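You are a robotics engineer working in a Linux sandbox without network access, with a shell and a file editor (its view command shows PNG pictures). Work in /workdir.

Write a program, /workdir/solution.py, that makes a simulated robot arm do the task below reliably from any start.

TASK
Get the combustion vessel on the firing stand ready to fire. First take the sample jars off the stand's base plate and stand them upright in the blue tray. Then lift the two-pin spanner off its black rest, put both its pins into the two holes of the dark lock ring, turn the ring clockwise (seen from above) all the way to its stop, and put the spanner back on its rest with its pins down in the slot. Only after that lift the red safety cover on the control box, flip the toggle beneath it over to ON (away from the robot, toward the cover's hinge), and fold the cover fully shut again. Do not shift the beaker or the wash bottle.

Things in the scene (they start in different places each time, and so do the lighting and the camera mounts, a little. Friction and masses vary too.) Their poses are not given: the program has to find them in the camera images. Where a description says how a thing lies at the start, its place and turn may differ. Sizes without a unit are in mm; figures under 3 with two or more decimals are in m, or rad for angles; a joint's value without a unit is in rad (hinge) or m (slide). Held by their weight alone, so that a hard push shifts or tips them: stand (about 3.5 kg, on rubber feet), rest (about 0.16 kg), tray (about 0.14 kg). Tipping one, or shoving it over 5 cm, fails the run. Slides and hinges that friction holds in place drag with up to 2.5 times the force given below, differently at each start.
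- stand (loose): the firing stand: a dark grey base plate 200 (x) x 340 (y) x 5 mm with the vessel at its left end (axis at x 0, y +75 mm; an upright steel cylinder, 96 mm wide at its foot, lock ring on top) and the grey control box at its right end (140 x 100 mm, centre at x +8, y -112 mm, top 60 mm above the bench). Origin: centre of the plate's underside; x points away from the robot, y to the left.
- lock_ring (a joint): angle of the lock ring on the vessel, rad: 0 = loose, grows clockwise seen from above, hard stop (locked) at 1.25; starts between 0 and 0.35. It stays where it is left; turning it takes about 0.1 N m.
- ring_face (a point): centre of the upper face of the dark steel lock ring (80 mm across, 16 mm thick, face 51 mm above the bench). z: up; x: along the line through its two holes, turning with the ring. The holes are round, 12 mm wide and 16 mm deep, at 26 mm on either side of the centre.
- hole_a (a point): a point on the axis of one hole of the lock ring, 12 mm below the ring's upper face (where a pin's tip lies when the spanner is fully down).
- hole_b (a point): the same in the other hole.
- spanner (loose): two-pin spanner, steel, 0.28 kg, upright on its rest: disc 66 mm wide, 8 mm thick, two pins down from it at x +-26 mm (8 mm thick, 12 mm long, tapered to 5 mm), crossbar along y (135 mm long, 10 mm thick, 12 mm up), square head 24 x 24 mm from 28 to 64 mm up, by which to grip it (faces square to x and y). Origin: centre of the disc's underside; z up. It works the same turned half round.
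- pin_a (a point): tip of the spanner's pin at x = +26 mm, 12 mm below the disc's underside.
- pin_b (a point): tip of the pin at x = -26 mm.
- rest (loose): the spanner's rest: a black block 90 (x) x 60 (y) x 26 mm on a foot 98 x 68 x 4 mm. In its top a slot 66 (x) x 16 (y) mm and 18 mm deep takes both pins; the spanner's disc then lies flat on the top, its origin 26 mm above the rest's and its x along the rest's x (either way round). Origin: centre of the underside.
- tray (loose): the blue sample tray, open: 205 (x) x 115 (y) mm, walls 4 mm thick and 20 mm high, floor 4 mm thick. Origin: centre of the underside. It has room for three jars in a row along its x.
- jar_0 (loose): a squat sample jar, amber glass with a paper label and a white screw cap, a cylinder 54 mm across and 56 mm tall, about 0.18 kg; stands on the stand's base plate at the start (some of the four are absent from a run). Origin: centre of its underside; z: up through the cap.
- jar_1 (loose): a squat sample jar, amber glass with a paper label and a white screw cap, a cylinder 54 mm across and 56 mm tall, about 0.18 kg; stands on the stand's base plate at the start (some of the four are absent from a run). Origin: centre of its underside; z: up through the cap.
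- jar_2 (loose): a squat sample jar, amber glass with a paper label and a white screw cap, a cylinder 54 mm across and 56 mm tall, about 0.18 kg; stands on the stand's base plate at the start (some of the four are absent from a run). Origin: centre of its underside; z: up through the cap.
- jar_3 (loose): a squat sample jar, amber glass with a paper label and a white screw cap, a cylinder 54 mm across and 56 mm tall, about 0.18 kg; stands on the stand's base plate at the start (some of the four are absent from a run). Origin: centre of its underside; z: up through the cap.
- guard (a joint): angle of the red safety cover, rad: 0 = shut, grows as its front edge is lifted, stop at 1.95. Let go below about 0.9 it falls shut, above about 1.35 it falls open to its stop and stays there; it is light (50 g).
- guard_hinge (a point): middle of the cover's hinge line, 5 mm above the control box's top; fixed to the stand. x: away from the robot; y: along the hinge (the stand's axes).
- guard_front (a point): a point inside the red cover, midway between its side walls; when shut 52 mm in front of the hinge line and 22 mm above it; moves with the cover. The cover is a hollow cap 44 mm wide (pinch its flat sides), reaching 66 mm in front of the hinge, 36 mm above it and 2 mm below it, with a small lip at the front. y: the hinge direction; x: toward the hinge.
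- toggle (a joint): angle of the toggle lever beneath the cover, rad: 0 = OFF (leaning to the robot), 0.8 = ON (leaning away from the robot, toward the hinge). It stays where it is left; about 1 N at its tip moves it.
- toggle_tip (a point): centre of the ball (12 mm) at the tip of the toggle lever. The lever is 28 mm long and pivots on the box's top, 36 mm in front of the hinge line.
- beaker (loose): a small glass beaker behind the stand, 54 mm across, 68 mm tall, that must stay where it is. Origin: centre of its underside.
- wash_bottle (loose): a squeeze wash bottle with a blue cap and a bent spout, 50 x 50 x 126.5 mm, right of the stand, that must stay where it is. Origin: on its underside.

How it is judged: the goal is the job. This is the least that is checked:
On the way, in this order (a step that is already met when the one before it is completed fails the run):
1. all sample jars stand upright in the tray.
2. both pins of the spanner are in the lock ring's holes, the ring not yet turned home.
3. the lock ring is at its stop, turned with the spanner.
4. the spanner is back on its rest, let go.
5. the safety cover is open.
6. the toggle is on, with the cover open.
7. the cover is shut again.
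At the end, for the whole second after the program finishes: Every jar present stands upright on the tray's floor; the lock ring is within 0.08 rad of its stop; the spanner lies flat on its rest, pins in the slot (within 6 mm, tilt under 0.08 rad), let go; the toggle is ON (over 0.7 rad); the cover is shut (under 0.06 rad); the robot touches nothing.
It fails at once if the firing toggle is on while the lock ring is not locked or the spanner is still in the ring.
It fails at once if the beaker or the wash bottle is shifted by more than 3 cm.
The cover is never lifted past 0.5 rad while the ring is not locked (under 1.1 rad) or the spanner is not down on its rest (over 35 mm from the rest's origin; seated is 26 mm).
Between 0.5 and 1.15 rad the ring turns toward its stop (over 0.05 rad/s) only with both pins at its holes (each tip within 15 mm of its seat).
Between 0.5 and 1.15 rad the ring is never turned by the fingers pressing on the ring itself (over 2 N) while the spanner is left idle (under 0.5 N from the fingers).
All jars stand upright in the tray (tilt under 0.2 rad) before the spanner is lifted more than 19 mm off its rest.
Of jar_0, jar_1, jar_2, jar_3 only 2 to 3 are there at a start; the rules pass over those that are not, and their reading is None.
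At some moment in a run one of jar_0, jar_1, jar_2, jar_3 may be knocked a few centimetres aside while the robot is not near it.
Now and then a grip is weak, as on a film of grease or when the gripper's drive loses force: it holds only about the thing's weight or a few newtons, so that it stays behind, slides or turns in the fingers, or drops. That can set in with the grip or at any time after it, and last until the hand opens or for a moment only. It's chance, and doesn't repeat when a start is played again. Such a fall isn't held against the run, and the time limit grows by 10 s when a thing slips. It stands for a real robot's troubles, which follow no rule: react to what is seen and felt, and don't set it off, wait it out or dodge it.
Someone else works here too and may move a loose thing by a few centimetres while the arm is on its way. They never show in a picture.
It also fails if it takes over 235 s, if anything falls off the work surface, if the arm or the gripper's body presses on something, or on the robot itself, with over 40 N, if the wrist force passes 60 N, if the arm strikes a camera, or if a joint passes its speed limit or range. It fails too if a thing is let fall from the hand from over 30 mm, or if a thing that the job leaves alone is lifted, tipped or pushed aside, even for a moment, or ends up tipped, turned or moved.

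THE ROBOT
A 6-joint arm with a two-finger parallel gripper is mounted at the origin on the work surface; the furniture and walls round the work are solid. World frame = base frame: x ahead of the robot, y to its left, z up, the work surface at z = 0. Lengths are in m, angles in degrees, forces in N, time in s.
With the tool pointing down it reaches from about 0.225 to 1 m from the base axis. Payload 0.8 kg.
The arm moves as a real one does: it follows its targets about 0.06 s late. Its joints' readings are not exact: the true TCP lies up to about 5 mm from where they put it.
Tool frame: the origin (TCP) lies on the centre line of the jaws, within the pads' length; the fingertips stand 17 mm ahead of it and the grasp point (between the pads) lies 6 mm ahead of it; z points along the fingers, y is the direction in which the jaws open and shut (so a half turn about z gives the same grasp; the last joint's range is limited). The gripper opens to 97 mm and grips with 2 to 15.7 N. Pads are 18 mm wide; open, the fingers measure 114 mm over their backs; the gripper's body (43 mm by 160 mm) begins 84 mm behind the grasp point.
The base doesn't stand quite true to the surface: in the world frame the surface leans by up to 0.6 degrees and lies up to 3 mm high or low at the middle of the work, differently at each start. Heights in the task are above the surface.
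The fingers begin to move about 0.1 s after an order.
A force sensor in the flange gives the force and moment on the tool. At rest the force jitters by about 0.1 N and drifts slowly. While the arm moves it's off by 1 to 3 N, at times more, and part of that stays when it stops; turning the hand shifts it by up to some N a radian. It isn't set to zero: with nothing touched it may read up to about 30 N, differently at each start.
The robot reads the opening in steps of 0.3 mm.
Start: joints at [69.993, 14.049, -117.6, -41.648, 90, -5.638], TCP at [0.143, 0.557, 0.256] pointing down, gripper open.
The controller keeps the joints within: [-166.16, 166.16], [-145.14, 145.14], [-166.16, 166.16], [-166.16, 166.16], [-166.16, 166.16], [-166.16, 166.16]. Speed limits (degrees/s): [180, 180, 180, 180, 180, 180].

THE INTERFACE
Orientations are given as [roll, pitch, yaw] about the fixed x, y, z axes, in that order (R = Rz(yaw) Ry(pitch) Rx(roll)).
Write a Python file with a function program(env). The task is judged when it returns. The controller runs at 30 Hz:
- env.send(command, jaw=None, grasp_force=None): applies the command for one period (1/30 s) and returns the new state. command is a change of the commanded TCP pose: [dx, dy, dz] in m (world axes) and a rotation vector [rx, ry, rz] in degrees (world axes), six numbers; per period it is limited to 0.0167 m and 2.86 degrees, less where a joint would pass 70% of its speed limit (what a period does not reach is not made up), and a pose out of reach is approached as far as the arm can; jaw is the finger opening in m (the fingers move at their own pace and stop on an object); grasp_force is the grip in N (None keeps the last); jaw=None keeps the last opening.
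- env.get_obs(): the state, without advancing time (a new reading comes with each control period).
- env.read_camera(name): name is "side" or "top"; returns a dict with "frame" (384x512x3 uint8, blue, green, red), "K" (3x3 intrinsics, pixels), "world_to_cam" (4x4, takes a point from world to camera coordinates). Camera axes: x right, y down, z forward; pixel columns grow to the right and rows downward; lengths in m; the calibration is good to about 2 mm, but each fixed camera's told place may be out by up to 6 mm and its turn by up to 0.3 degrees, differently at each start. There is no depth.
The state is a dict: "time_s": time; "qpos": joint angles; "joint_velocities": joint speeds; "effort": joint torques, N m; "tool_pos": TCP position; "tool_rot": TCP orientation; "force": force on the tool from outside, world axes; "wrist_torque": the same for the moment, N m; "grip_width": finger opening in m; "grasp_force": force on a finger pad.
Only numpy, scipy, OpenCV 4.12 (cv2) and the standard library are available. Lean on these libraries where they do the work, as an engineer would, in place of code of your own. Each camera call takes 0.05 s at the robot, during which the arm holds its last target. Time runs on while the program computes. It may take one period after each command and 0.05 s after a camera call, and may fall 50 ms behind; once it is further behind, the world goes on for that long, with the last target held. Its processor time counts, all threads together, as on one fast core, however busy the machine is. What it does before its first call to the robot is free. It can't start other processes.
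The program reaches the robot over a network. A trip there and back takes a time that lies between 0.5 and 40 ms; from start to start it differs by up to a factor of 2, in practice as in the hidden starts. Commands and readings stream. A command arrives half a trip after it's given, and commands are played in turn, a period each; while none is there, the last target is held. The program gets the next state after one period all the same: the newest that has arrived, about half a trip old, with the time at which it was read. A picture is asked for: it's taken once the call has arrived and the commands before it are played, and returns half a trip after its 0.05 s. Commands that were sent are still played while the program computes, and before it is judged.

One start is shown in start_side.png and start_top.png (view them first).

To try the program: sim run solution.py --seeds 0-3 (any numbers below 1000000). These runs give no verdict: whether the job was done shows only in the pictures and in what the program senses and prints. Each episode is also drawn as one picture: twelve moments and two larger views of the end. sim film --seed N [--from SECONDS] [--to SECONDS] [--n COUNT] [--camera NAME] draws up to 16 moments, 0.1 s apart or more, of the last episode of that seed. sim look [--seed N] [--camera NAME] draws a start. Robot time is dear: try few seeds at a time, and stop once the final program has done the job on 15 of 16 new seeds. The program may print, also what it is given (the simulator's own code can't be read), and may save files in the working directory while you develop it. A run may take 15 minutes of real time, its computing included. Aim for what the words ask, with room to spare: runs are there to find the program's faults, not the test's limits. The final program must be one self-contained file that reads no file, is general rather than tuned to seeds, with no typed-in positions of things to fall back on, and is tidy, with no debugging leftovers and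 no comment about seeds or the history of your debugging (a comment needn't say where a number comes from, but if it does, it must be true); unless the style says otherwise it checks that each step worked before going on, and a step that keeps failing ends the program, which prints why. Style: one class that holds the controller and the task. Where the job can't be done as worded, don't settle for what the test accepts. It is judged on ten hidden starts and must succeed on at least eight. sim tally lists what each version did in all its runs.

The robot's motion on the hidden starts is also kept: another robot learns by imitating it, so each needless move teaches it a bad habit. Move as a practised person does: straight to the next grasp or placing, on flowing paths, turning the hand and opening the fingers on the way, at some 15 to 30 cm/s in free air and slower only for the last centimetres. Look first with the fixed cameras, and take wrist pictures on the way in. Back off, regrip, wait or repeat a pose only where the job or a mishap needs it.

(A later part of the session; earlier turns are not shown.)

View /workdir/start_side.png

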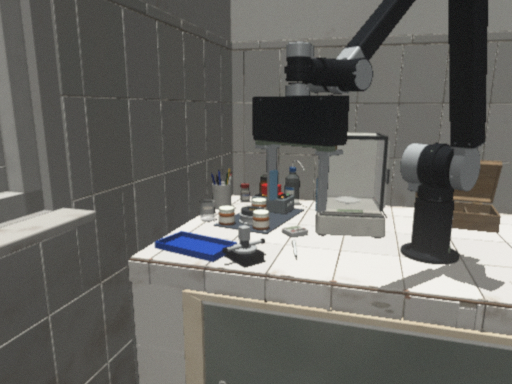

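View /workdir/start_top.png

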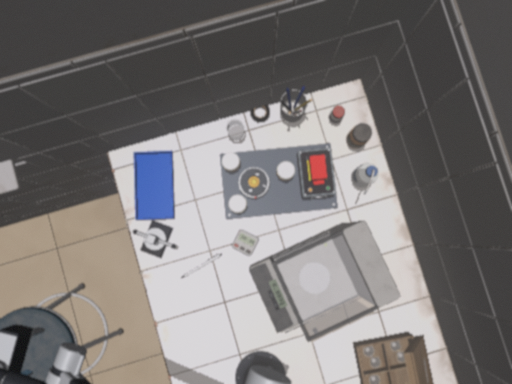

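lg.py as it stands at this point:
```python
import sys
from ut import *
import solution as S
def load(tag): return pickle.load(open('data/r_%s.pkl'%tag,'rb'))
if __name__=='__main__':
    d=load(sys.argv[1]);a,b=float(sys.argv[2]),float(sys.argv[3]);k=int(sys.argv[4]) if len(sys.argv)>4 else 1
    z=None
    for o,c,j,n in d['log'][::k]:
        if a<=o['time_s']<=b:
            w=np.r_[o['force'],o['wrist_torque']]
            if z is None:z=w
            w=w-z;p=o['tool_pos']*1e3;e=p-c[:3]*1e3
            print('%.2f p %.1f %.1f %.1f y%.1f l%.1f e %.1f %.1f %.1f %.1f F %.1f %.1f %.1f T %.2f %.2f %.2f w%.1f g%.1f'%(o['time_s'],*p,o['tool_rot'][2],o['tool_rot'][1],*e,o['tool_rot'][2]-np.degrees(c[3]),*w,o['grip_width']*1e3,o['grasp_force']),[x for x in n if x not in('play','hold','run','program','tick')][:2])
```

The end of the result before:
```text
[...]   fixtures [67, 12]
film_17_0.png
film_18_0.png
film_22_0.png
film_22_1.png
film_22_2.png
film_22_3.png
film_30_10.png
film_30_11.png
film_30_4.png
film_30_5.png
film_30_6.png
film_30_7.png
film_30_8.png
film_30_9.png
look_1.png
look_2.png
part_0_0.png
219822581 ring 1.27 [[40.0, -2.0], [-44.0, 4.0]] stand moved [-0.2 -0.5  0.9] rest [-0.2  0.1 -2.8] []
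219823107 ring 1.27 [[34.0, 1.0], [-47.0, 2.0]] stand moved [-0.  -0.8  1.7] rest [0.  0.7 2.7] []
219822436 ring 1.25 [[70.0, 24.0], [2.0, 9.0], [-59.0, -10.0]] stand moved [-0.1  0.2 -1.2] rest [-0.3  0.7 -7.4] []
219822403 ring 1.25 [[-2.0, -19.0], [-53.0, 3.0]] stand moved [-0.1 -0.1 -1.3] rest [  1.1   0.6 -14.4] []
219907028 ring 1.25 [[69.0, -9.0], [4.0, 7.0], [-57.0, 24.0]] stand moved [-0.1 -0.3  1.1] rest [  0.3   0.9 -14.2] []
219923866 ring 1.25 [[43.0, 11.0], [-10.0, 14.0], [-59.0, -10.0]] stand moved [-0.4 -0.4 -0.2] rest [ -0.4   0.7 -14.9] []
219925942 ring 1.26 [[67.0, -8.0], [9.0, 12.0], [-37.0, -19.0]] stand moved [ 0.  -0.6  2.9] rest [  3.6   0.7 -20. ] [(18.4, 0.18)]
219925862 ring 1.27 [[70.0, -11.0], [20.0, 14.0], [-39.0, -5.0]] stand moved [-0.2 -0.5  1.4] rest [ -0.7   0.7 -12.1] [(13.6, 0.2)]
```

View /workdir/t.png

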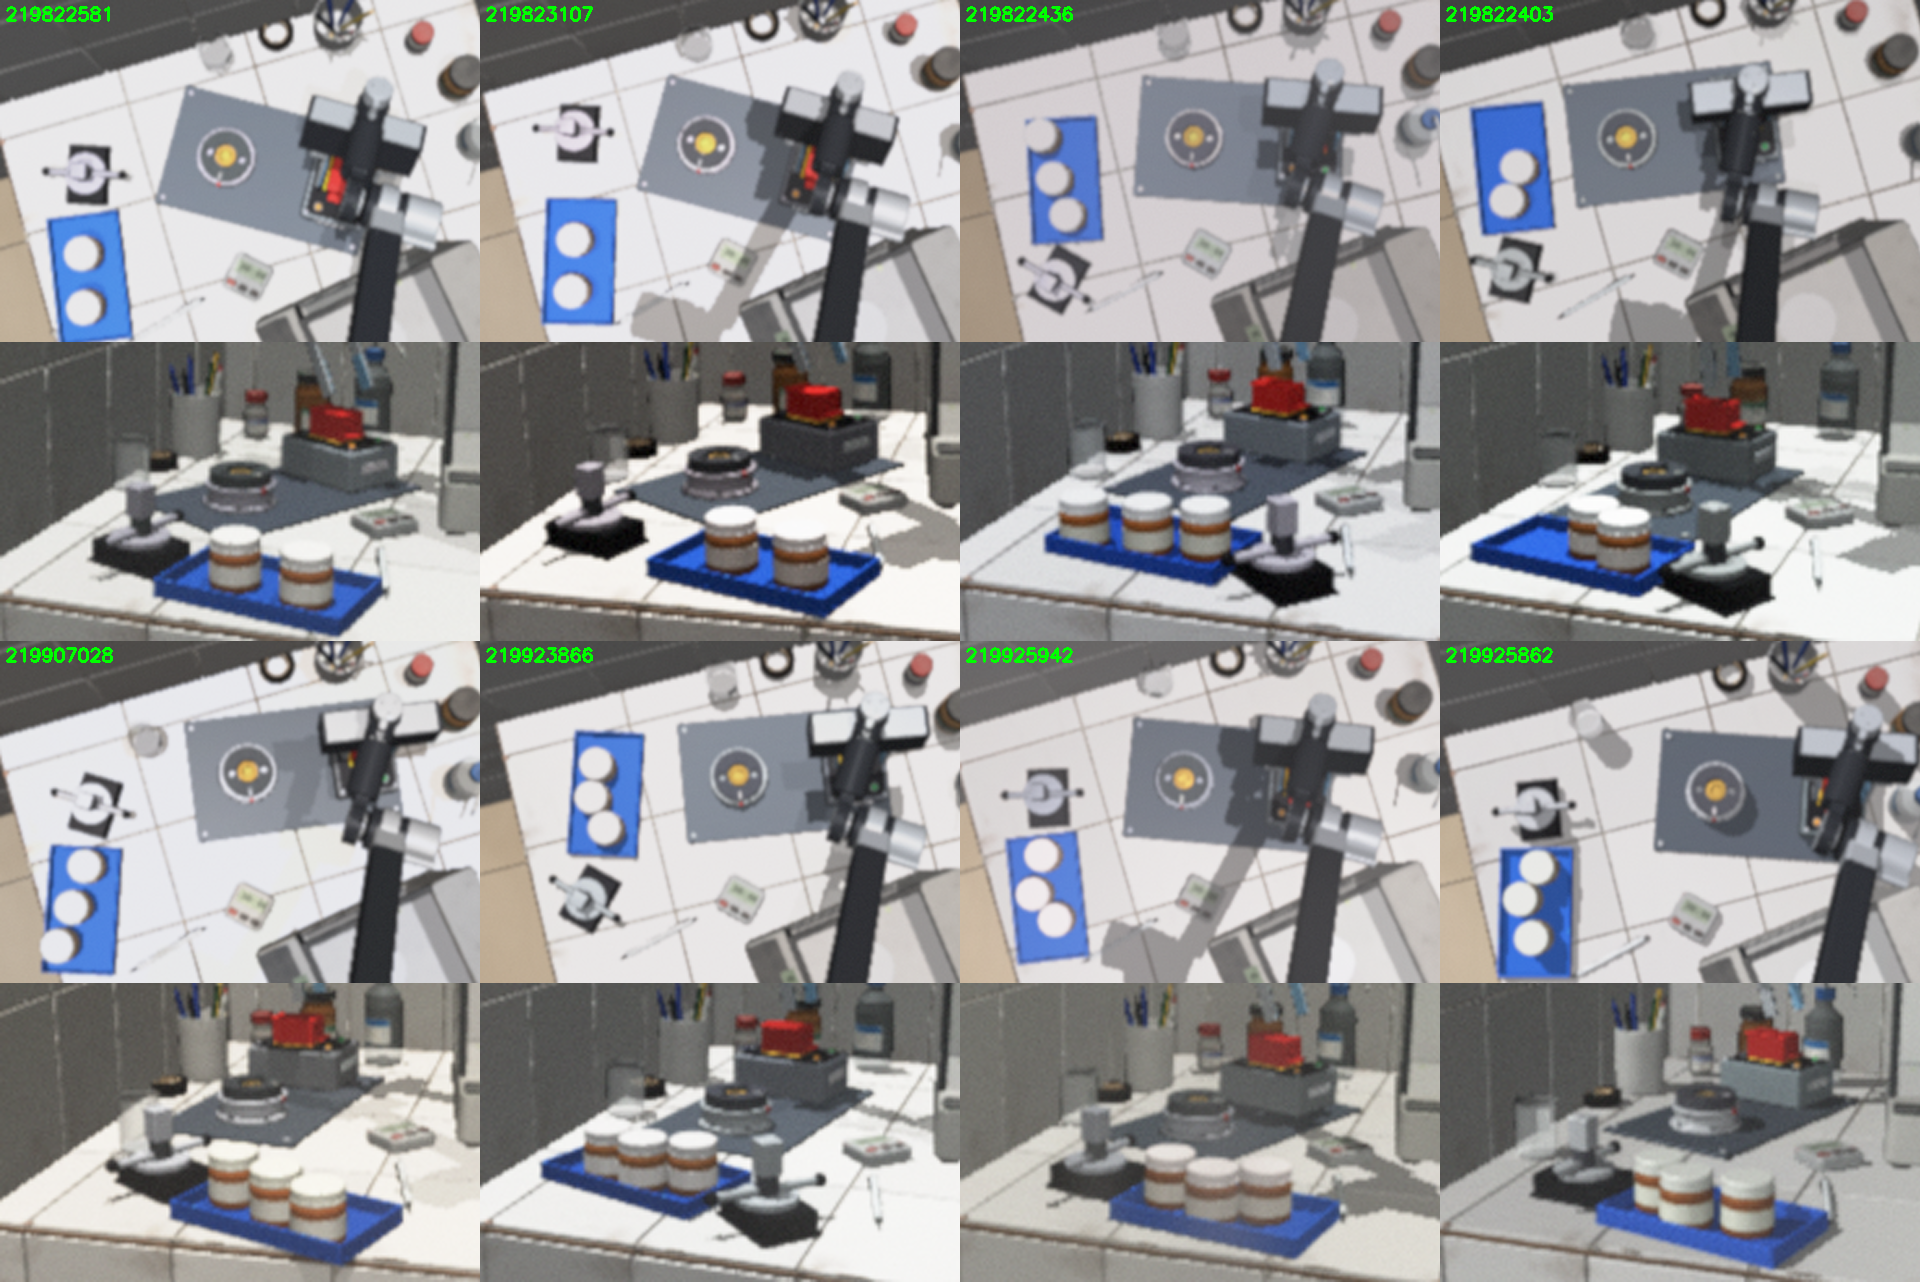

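```bash
cd /workdir; python3 - <<'E'
from lg import *
d=load('219925942')
for p in d['pics']:
    if 'stand' in p: print('%.1f'%p['obs']['time_s'],p['rest'],p['obs']['tool_pos'])
L=[cross(rect(p['cam'],np.r_[p['rest'][:2],.026],p['rest'][2],.07,.08,.0004)) for p in d['pics'] if 'stand' in p and 18<p['obs']['time_s']<35]
cv2.imwrite('t.png',grid(L,4))
E
python3 lg.py 219925942 28.8 30.7 2;  python3 lg.py 219907028 32 39 3 | cut -c1-140
```

View /workdir/t.png

```text
0.1 [0.5653 0.2857 0.042 ] [0.1425 0.5566 0.2547]
2.2 [0.5652 0.2855 0.0432] [0.4487 0.2125 0.1347]
2.9 [0.5653 0.2857 0.0408] [0.5276 0.1276 0.1037]
3.7 [0.5654 0.2856 0.0412] [0.5299 0.128  0.0468]
4.9 [0.5654 0.2857 0.0419] [0.3927 0.2351 0.0887]
6.2 [0.5654 0.2857 0.0424] [0.3441 0.2762 0.0457]
7.7 [0.565  0.2856 0.038 ] [0.5539 0.1694 0.1054]
8.9 [0.5654 0.2856 0.042 ] [0.6599 0.1119 0.0461]
10.7 [0.565  0.2855 0.048 ] [0.4562 0.2587 0.1291]
12.3 [0.5654 0.2857 0.0421] [0.4026 0.2986 0.0456]
13.7 [0.5654 0.2856 0.0403] [0.4981 0.0944 0.1052]
15.0 [0.5654 0.2856 0.0413] [ 0.5489 -0.0159  0.046 ]
16.7 [0.5654 0.2856 0.0413] [0.4841 0.221  0.1311]
18.3 [0.5651 0.2852 0.0512] [0.4691 0.2878 0.0455]
19.4 [0.5651 0.2852 0.0512] [0.498  0.2891 0.132 ]
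20.9 [0.5651 0.2852 0.0512] [0.5637 0.2863 0.0721]
22.2 [0.5651 0.2862 0.0245] [0.5775 0.1743 0.1321]
27.5 [0.5651 0.2862 0.0245] [0.5741 0.1876 0.1364]
29.2 [0.5659 0.2857 0.027 ] [0.5621 0.2879 0.085 ]
30.6 [0.5659 0.2857 0.027 ] [0.57   0.2879 0.073 ]
32.3 [0.5689 0.2863 0.0242] [ 0.5689 -0.0069  0.1482]
33.6 [0.569  0.2863 0.0238] [ 0.5678 -0.1249  0.0919]
35.3 [0.569  0.2863 0.0237] [ 0.6493 -0.1339  0.1203]
36.2 [0.569  0.2863 0.0242] [ 0.5736 -0.1245  0.0907]
38.3 [0.5689 0.2863 0.0221] [ 0.6618 -0.1361  0.1142]
28.84 p 564.2 288.6 85.3 y91.5 l-0.1 e 0.6 1.4 2.8 0.1 F 0.0 0.0 0.0 T 0.00 0.00 0.00 w23.9 g15.7 ['touch_down', 'seat_spanner']
28.91 p 564.2 288.7 83.9 y91.5 l-0.2 e 0.6 1.4 3.1 0.1 F -0.0 -0.2 1.3 T -0.02 0.07 0.02 w23.9 g15.7 ['touch_down', 'seat_spanner']
28.98 p 564.5 288.8 83.0 y91.5 l-0.2 e 0.2 0.0 -0.7 0.1 F 0.6 0.6 2.7 T -0.06 -0.04 0.03 w23.9 g15.7 ['seat_spanner', 'use_spanner']
29.04 p 563.5 288.4 82.1 y91.5 l-0.1 e -0.8 -0.4 -4.3 0.1 F 0.7 -0.2 -0.5 T -0.04 -0.07 0.01 w23.9 g15.7 ['seat_spanner', 'use_spanner']
29.11 p 562.0 287.8 81.5 y91.5 l0.1 e -2.3 -1.0 -7.6 0.1 F 0.1 -0.4 -1.6 T -0.04 0.03 0.01 w23.9 g15.7 ['seat_spanner', 'use_spanner']
29.24 p 562.2 287.9 85.7 y91.5 l0.0 e -2.3 -0.8 -3.7 0.1 F -0.2 0.4 -0.9 T 0.01 0.01 0.01 w23.9 g15.7 ['seat_spanner', 'use_spanner']
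29.31 p 562.2 287.9 86.4 y91.5 l0.0 e -4.1 0.1 -3.0 0.1 F -0.4 0.3 -0.5 T 0.01 0.01 0.01 w23.9 g15.7 ['seat_spanner', 'use_spanner']
29.38 p 562.9 288.2 86.8 y91.5 l0.0 e -5.3 1.3 -2.6 0.1 F -1.2 0.8 -1.1 T 0.05 0.07 0.01 w23.9 g15.7 ['seat_spanner', 'use_spanner']
29.44 p 565.3 288.5 88.2 y91.5 l-0.0 e -3.0 1.6 -1.2 0.1 F 0.2 0.8 -1.4 T 0.02 -0.03 -0.01 w23.9 g15.7 ['seat_spanner', 'use_spanner']
29.51 p 566.7 288.7 89.0 y91.5 l-0.1 e -1.7 1.8 -0.4 0.1 F 0.0 0.7 -0.4 T 0.01 -0.03 0.00 w23.9 g15.7 ['seat_spanner', 'use_spanner']
29.57 p 566.9 288.5 89.1 y91.5 l-0.1 e -1.4 1.6 -0.1 0.1 F -0.6 0.5 -0.9 T 0.00 0.01 0.01 w23.9 g15.7 ['touch_down', 'seat_spanner']
29.64 p 567.1 288.2 89.1 y91.5 l-0.1 e -1.2 1.4 1.4 0.1 F -0.5 0.3 -1.2 T 0.01 0.00 0.00 w23.9 g15.7 ['touch_down', 'seat_spanner']
29.71 p 567.3 287.9 89.1 y91.5 l-0.1 e -1.1 1.1 3.0 0.1 F -0.9 0.1 -1.2 T -0.02 0.03 -0.01 w23.9 g15.7 ['touch_down', 'seat_spanner']
29.77 p 568.3 287.9 89.8 y91.4 l-0.2 e -0.1 1.1 5.3 0.0 F -0.8 0.1 -0.6 T 0.00 0.01 -0.00 w23.9 g15.7 ['touch_down', 'seat_spanner']
29.84 p 569.0 287.9 89.4 y91.4 l-0.2 e 0.6 1.1 6.6 0.0 F -0.6 0.4 -0.2 T 0.00 -0.00 -0.00 w23.9 g15.7 ['touch_down', 'seat_spanner']
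29.91 p 569.1 287.8 87.4 y91.4 l-0.2 e 0.8 1.0 6.3 0.0 F -0.6 0.8 -0.9 T -0.01 0.00 -0.00 w23.9 g15.7 ['touch_down', 'seat_spanner']
29.98 p 569.1 287.7 84.7 y91.4 l-0.2 e 0.8 0.8 5.3 0.0 F -0.7 0.3 0.0 T -0.02 0.01 -0.00 w23.9 g15.7 ['touch_down', 'seat_spanner']
30.04 p 569.1 287.6 82.1 y91.4 l-0.2 e 0.7 0.8 4.3 -0.0 F -1.1 0.1 0.7 T -0.02 0.09 -0.01 w23.9 g15.7 ['touch_down', 'seat_spanner']
30.11 p 569.1 287.6 79.8 y91.4 l-0.2 e 0.7 0.7 3.7 -0.0 F -0.7 0.7 -0.0 T -0.03 0.09 0.01 w23.9 g15.7 ['touch_down', 'seat_spanner']
30.18 p 569.1 287.5 77.7 y91.4 l-0.2 e 0.8 0.7 3.2 -0.0 F -0.3 0.3 -0.6 T -0.01 0.08 -0.01 w23.9 g15.7 ['touch_down', 'seat_spanner']
30.24 p 569.2 287.6 75.8 y91.4 l-0.2 e 0.8 0.7 3.0 -0.0 F 0.3 0.1 -0.8 T -0.01 0.09 0.01 w23.9 g15.7 ['touch_down', 'seat_spanner']
30.31 p 569.3 287.6 74.1 y91.4 l-0.2 e 0.9 0.8 2.9 -0.0 F 0.2 0.3 0.2 T -0.03 0.07 0.02 w23.9 g15.7 ['touch_down', 'seat_spanner']
30.38 p 570.0 288.0 73.4 y91.4 l-0.2 e 0.4 0.2 -0.3 -0.0 F -0.9 1.1 7.7 T -0.03 0.25 -0.01 w23.9 g15.7 ['release', 'use_spanner']
30.44 p 570.3 288.0 73.3 y91.4 l-0.2 e 0.6 0.2 -0.3 -0.0 F -1.6 0.4 4.9 T -0.18 0.22 -0.01 w23.9 g15.7 ['release', 'use_spanner']
30.51 p 570.2 288.0 73.2 y91.4 l-0.2 e 0.5 0.2 -0.5 -0.0 F -0.1 0.8 3.3 T 0.01 -0.02 0.01 w28.0 g0.0 ['release', 'use_spanner']
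30.64 p 569.9 287.9 72.9 y91.4 l-0.1 e 0.2 0.1 -1.3 -0.0 F -0.1 0.3 2.8 T -0.02 -0.01 0.01 w45.3 g0.0 ['rise', 'open_cover']
32.02 p 600.1 42.0 146.1 y35.0 l2.3 e -4.2 17.0 -0.9 2.5 F 0.0 0.0 0.0 T 0.00 0.00 0.00 w66.1 g0.0 ['travel', 'open_cover']
32.12 p 603.7 15.8 147.7 y31.0 l2.4 e -4.5 17.1 0.7 2.5 F -1.3 -0.9 -0.2 T 0.03 -0.03 0.02 w66.1 g0.0 ['travel', 'open_cover']
32.23 p 608.1 -10.4 150.1 y27.0 l2.5 e -3.9 17.2 3.1 2.5 F -0.7 -0.7 2.4 T 0.04 -0.03 0.00 w66.1 g0.0 ['travel', 'open_cover']
32.39 p 612.9 -39.9 150.2 y22.6 l2.7 e -3.2 13.8 3.2 1.9 F -1.5 1.9 1.7 T 0.18 -0.02 0.01 w66.1 g0.0 ['travel', 'open_cover']
32.49 p 616.2 -61.4 149.5 y19.2 l3.0 e -3.7 18.5 2.5 2.5 F -2.3 2.2 -0.6 T 0.09 -0.04 0.00 w66.1 g0.0 ['travel', 'open_cover']
32.59 p 620.5 -88.1 149.5 y15.2 l3.2 e -3.3 18.0 2.5 2.5 F -0.4 3.4 -1.3 T 0.08 -0.05 -0.00 w66.1 g0.0 ['travel', 'open_cover']
32.69 p 624.4 -114.5 149.5 y11.2 l3.5 e -3.0 16.2 2.5 2.3 F -0.1 1.7 3.4 T 0.10 -0.05 -0.00 w66.1 g0.0 ['travel', 'open_cover']
32.79 p 627.8 -136.8 149.5 y7.9 l3.7 e -1.9 9.1 2.5 1.3 F 0.2 -1.1 2.8 T 0.05 -0.07 0.00 w66.1 g0.0 ['travel', 'open_cover']
32.89 p 629.9 -148.3 148.8 y6.3 l3.7 e -0.3 1.5 4.8 0.2 F -0.6 0.8 2.1 T 0.07 -0.09 0.01 w66.1 g0.0 ['reach', 'swing_cover']
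32.99 p 631.0 -150.0 143.5 y6.0 l3.7 e 0.8 -0.1 10.0 -0.0 F -1.3 1.9 2.3 T 0.14 -0.06 0.00 w66.1 g0.0 ['reach', 'swing_cover']
33.09 p 633.5 -150.9 133.2 y6.0 l3.5 e 3.3 -0.9 11.3 -0.0 F 0.1 2.8 2.2 T 0.11 -0.09 0.01 w66.1 g0.0 ['reach', 'swing_cover']
33.19 p 632.7 -150.6 119.7 y6.0 l3.7 e 2.4 -0.6 9.3 -0.0 F 0.0 3.2 1.6 T 0.12 -0.06 0.00 w66.1 g0.0 ['reach', 'swing_cover']
33.29 p 631.4 -150.2 106.8 y6.0 l3.8 e 1.2 -0.3 7.8 -0.0 F -1.4 2.4 1.3 T 0.12 -0.05 0.01 w66.1 g0.0 ['reach', 'swing_cover']
33.39 p 630.5 -150.0 95.7 y6.0 l4.0 e 0.3 -0.0 2.5 -0.0 F -0.7 3.4 1.0 T 0.12 -0.08 0.00 w66.1 g0.0 ['reach', 'swing_cover']
33.49 p 629.8 -149.8 91.8 y6.0 l4.1 e -0.4 0.2 -1.2 -0.0 F -0.8 2.3 0.9 T 0.12 -0.07 0.01 w66.1 g0.0 ['close_on', 'swing_cover']
33.65 p 630.0 -149.8 92.0 y6.0 l4.0 e -0.2 0.1 -1.0 -0.0 F -0.9 2.1 1.2 T 0.12 -0.08 0.00 w54.7 g0.0 ['close_on', 'swing_cover']
33.75 p 630.0 -150.5 92.2 y6.0 l4.0 e -0.2 -0.6 -0.8 -0.0 F 0.9 -1.4 0.4 T -0.53 -0.34 0.21 w44.3 g4.0 ['close_on', 'swing_cover']
33.85 p 630.0 -150.5 92.2 y6.0 l4.0 e -0.6 -0.1 -1.2 -0.0 F 1.2 -0.8 0.2 T -0.33 -0.36 0.21 w44.3 g4.0 ['swing_cover', 'open_cover']
33.95 p 629.9 -150.5 92.2 y6.0 l4.1 e -2.3 -0.2 -4.7 -0.0 F 6.5 -2.5 -2.0 T -0.58 -1.37 0.24 w44.3 g4.0 ['swing_cover', 'open_cover']
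34.05 p 630.2 -150.6 94.4 y6.0 l4.3 e -5.3 -0.6 -7.8 -0.0 F 2.6 -0.8 -2.0 T -0.38 -0.75 0.17 w44.3 g4.0 ['swing_cover', 'open_cover']
34.15 p 632.2 -150.5 99.2 y5.9 l4.6 e -8.5 -1.0 -9.5 -0.2 F -2.2 0.5 -0.1 T -0.11 0.10 0.09 w44.3 g4.0 ['swing_cover', 'open_cover']
34.25 p 638.6 -149.7 107.2 y5.9 l4.5 e -9.4 -1.1 -8.1 -0.2 F -4.5 2.1 1.0 T -0.02 0.54 0.07 w44.3 g4.0 ['swing_cover', 'open_cover']
34.35 p 649.2 -148.5 116.3 y6.0 l4.2 e -8.0 -0.8 -4.6 -0.1 F -2.4 1.7 -0.4 T 0.04 0.27 0.07 w44.3 g4.0 ['swing_cover', 'open_cover']
34.45 p 660.9 -147.1 124.7 y6.0 l3.8 e -6.8 -0.6 -0.1 -0.0 F 0.1 1.3 -3.8 T -0.03 -0.33 0.10 w44.3 g4.0 ['swing_cover', 'open_cover']
34.55 p 672.5 -145.9 131.3 y6.0 l3.5 e -6.0 -0.4 4.8 -0.0 F -1.3 1.8 -3.0 T 0.02 -0.05 0.09 w44.3 g4.0 ['swing_cover', 'open_cover']
34.65 p 683.7 -144.6 132.9 y6.1 l3.5 e -5.0 -0.2 6.7 0.0 F -2.5 2.9 0.3 T 0.10 0.19 0.09 w44.3 g4.0 ['swing_cover', 'open_cover']
34.75 p 694.4 -143.5 131.5 y6.1 l3.4 e -2.9 0.0 7.1 0.0 F -2.5 3.4 3.8 T 0.23 0.15 0.08 w44.3 g4.0 ['swing_cover', 'open_cover']
34.85 p 702.8 -142.5 128.4 y6.1 l3.4 e -1.1 0.3 6.3 0.0 F -1.3 4.0 4.9 T 0.30 -0.01 0.07 w44.3 g4.0 ['swing_cover', 'open_cover']
34.95 p 708.4 -141.9 125.0 y6.1 l3.5 e 0.4 0.5 5.0 0.0 F 0.2 2.9 5.0 T 0.33 -0.19 0.07 w44.3 g4.0 ['swing_cover', 'open_cover']
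35.05 p 711.5 -141.6 122.5 y6.1 l3.5 e 1.5 0.6 3.5 0.0 F 0.9 3.5 6.5 T 0.36 -0.35 0.06 w44.3 g4.0 ['swing_cover', 'open_cover']
35.15 p 712.4 -141.5 121.6 y6.1 l3.6 e 2.3 0.7 2.7 0.0 F 1.6 3.8 6.9 T 0.40 -0.49 0.06 w44.3 g4.0 ['release', 'swing_cover']
35.25 p 711.4 -141.3 120.5 y6.1 l3.8 e 1.2 0.8 1.6 0.0 F -1.0 2.4 1.7 T 0.15 -0.08 0.00 w48.1 g0.0 ['release', 'swing_cover']
35.41 p 711.3 -141.4 119.9 y6.1 l3.9 e 1.9 0.9 1.3 -0.0 F -0.9 1.8 1.5 T 0.11 -0.08 0.02 w64.7 g0.0 ['open_cover', 'main']
35.51 p 709.4 -140.9 118.2 y6.1 l3.9 e 8.0 2.2 2.5 -0.0 F 0.7 1.8 1.9 T 0.10 -0.11 0.01 w65.7 g0.0 ['open_cover', 'main']
35.61 p 697.5 -139.6 109.6 y6.2 l4.2 e 11.2 4.9 -0.6 0.2 F -0.2 2.1 0.7 T 0.12 -0.10 0.01 w66.1 g0.0 ['open_cover', 'main']
35.71 p 680.5 -140.5 102.1 y6.3 l4.4 e 10.0 5.7 -2.3 0.2 F -0.7 2.7 0.0 T 0.13 -0.07 0.00 w66.1 g0.0 ['open_cover', 'main']
35.81 p 664.4 -142.1 96.5 y6.3 l4.4 e 9.8 5.7 -2.1 0.2 F 0.6 2.6 1.5 T 0.12 -0.07 0.01 w66.1 g0.0 ['open_cover', 'main']
35.98 p 649.7 -144.8 92.8 y6.3 l4.2 e 8.8 4.4 -0.7 0.2 F 1.5 2.1 1.1 T 0.10 -0.14 0.00 w66.1 g0.0 ['open_cover', 'main']
36.08 p 638.5 -146.4 89.7 y6.3 l4.2 e 2.3 3.3 -2.1 0.1 F -1.3 1.4 0.8 T 0.11 -0.03 0.01 w66.1 g0.0 ['open_cover', 'main']
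36.17 p 635.4 -147.4 89.7 y6.2 l4.2 e -0.6 2.3 -2.1 0.1 F -0.8 1.8 0.8 T 0.12 -0.06 0.01 w66.1 g0.0 ['open_cover', 'main']
36.27 p 635.7 -148.1 90.8 y6.2 l4.1 e -0.3 1.6 -0.9 0.0 F -0.8 2.1 1.1 T 0.11 -0.09 0.01 w66.1 g0.0 ['open_cover', 'main']
36.38 p 635.8 -148.5 91.5 y6.2 l4.0 e -0.2 1.2 -0.3 0.0 F -0.4 2.4 1.1 T 0.12 -0.07 0.01 w66.1 g0.0 ['open_cover', 'main']
36.53 p 635.9 -148.9 92.1 y6.2 l3.9 e -1.2 0.7 -0.0 0.0 F -0.8 2.0 0.7 T 0.11 -0.09 0.02 w66.1 g0.0 ['reach', 'swing_cover']
36.63 p 636.7 -149.1 92.6 y6.2 l4.0 e -8.8 -0.5 -2.1 0.0 F -2.2 2.2 0.3 T 0.14 -0.02 0.00 w66.1 g0.0 ['reach', 'swing_cover']
36.73 p 647.5 -150.9 99.6 y5.9 l3.8 e -9.4 -3.5 1.3 -0.2 F -0.4 1.9 1.3 T 0.11 -0.06 0.02 w66.1 g0.0 ['reach', 'swing_cover']
36.83 p 661.0 -150.6 105.7 y5.9 l3.5 e -7.3 -4.6 3.9 -0.2 F -1.6 2.4 -0.0 T 0.12 -0.10 0.01 w66.1 g0.0 ['reach', 'swing_cover']
36.93 p 672.2 -149.4 109.3 y5.9 l3.5 e -7.4 -4.7 3.9 -0.2 F -1.2 1.5 0.9 T 0.12 -0.08 0.01 w66.1 g0.0 ['reach', 'swing_cover']
37.03 p 683.5 -148.2 112.8 y5.9 l3.5 e -7.5 -4.8 3.8 -0.2 F -1.3 2.2 1.7 T 0.12 -0.08 0.00 w66.1 g0.0 ['reach', 'swing_cover']
37.13 p 694.8 -147.1 116.3 y5.9 l3.5 e -7.6 -4.9 3.9 -0.2 F -0.8 1.1 1.0 T 0.13 -0.07 0.01 w66.1 g0.0 ['reach', 'swing_cover']
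37.23 p 706.1 -145.9 120.0 y5.9 l3.5 e -6.6 -5.0 4.3 -0.2 F -2.0 1.0 1.1 T 0.11 -0.09 0.02 w66.1 g0.0 ['reach', 'swing_cover']
37.33 p 714.9 -144.8 122.4 y5.9 l3.5 e -0.8 -4.2 5.8 -0.2 F -0.9 2.1 1.3 T 0.11 -0.12 0.02 w66.1 g0.0 ['reach', 'swing_cover']
37.43 p 716.0 -143.2 120.9 y6.0 l3.6 e 0.4 -2.6 4.2 -0.2 F -1.0 2.3 0.5 T 0.13 -0.07 0.02 w66.1 g0.0 ['close_on', 'swing_cover']
37.59 p 716.0 -141.6 119.0 y6.1 l3.8 e 0.3 -0.9 2.4 -0.1 F -1.2 1.7 1.3 T 0.12 -0.07 0.03 w49.8 g0.0 ['close_on', 'swing_cover']
37.69 p 716.0 -141.0 118.6 y6.1 l3.8 e 0.1 0.0 -0.0 -0.0 F -2.7 1.0 4.0 T -0.07 0.26 0.10 w44.3 g4.0 ['swing_cover', 'open_cover']
37.79 p 716.0 -141.0 118.7 y6.1 l3.9 e 0.8 0.1 -0.6 -0.0 F -0.2 0.5 3.6 T -0.18 -0.24 0.12 w44.3 g4.0 ['swing_cover', 'open_cover']
37.89 p 716.0 -141.0 118.7 y6.1 l3.9 e 2.3 0.3 -1.6 -0.0 F -0.3 0.5 3.5 T -0.17 -0.24 0.11 w44.3 g4.0 ['swing_cover', 'open_cover']
37.99 p 715.5 -140.9 119.0 y6.1 l3.9 e 3.3 0.5 -2.1 -0.0 F 0.6 -0.8 -0.0 T -0.32 -0.38 0.11 w44.3 g4.0 ['swing_cover', 'open_cover']
38.09 p 713.7 -141.0 120.1 y6.1 l4.0 e 2.3 0.5 -1.6 -0.0 F 0.2 -3.7 -0.1 T -0.89 -0.35 0.15 w44.3 g4.0 ['swing_cover', 'open_cover']
38.19 p 712.6 -141.1 120.7 y6.1 l4.1 e 1.3 0.4 -1.0 -0.0 F 0.5 -5.7 -1.5 T -1.10 -0.31 0.16 w44.3 g4.0 ['release', 'swing_cover']
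38.29 p 712.7 -139.9 120.7 y6.1 l4.0 e 1.4 1.6 -1.0 -0.0 F -0.8 3.1 1.5 T 0.18 -0.10 0.00 w48.4 g0.0 ['release', 'swing_cover']
38.46 p 711.6 -139.6 121.2 y6.2 l4.0 e 2.7 2.1 0.4 0.1 F -0.4 1.8 1.1 T 0.12 -0.11 0.01 w64.7 g0.0 ['open_cover', 'main']
38.56 p 706.9 -138.8 119.9 y6.4 l3.9 e 9.3 4.2 3.5 0.2 F 1.5 2.8 0.5 T 0.13 -0.13 0.01 w65.7 g0.0 ['open_cover', 'main']
38.66 p 692.8 -139.6 114.4 y6.4 l3.9 e 11.3 5.2 4.5 0.3 F 0.1 2.7 1.9 T 0.12 -0.09 0.01 w66.1 g0.0 ['open_cover', 'main']
38.76 p 675.6 -141.2 107.6 y6.3 l4.0 e 10.4 5.4 4.1 0.3 F -0.1 2.0 0.9 T 0.11 -0.06 0.01 w66.1 g0.0 ['open_cover', 'main']
38.92 p 652.9 -143.4 98.5 y6.2 l4.2 e 3.9 5.0 1.3 0.2 F -1.1 2.1 0.6 T 0.13 -0.02 -0.00 w66.1 g0.0 ['reach', 'push_toggle']
```

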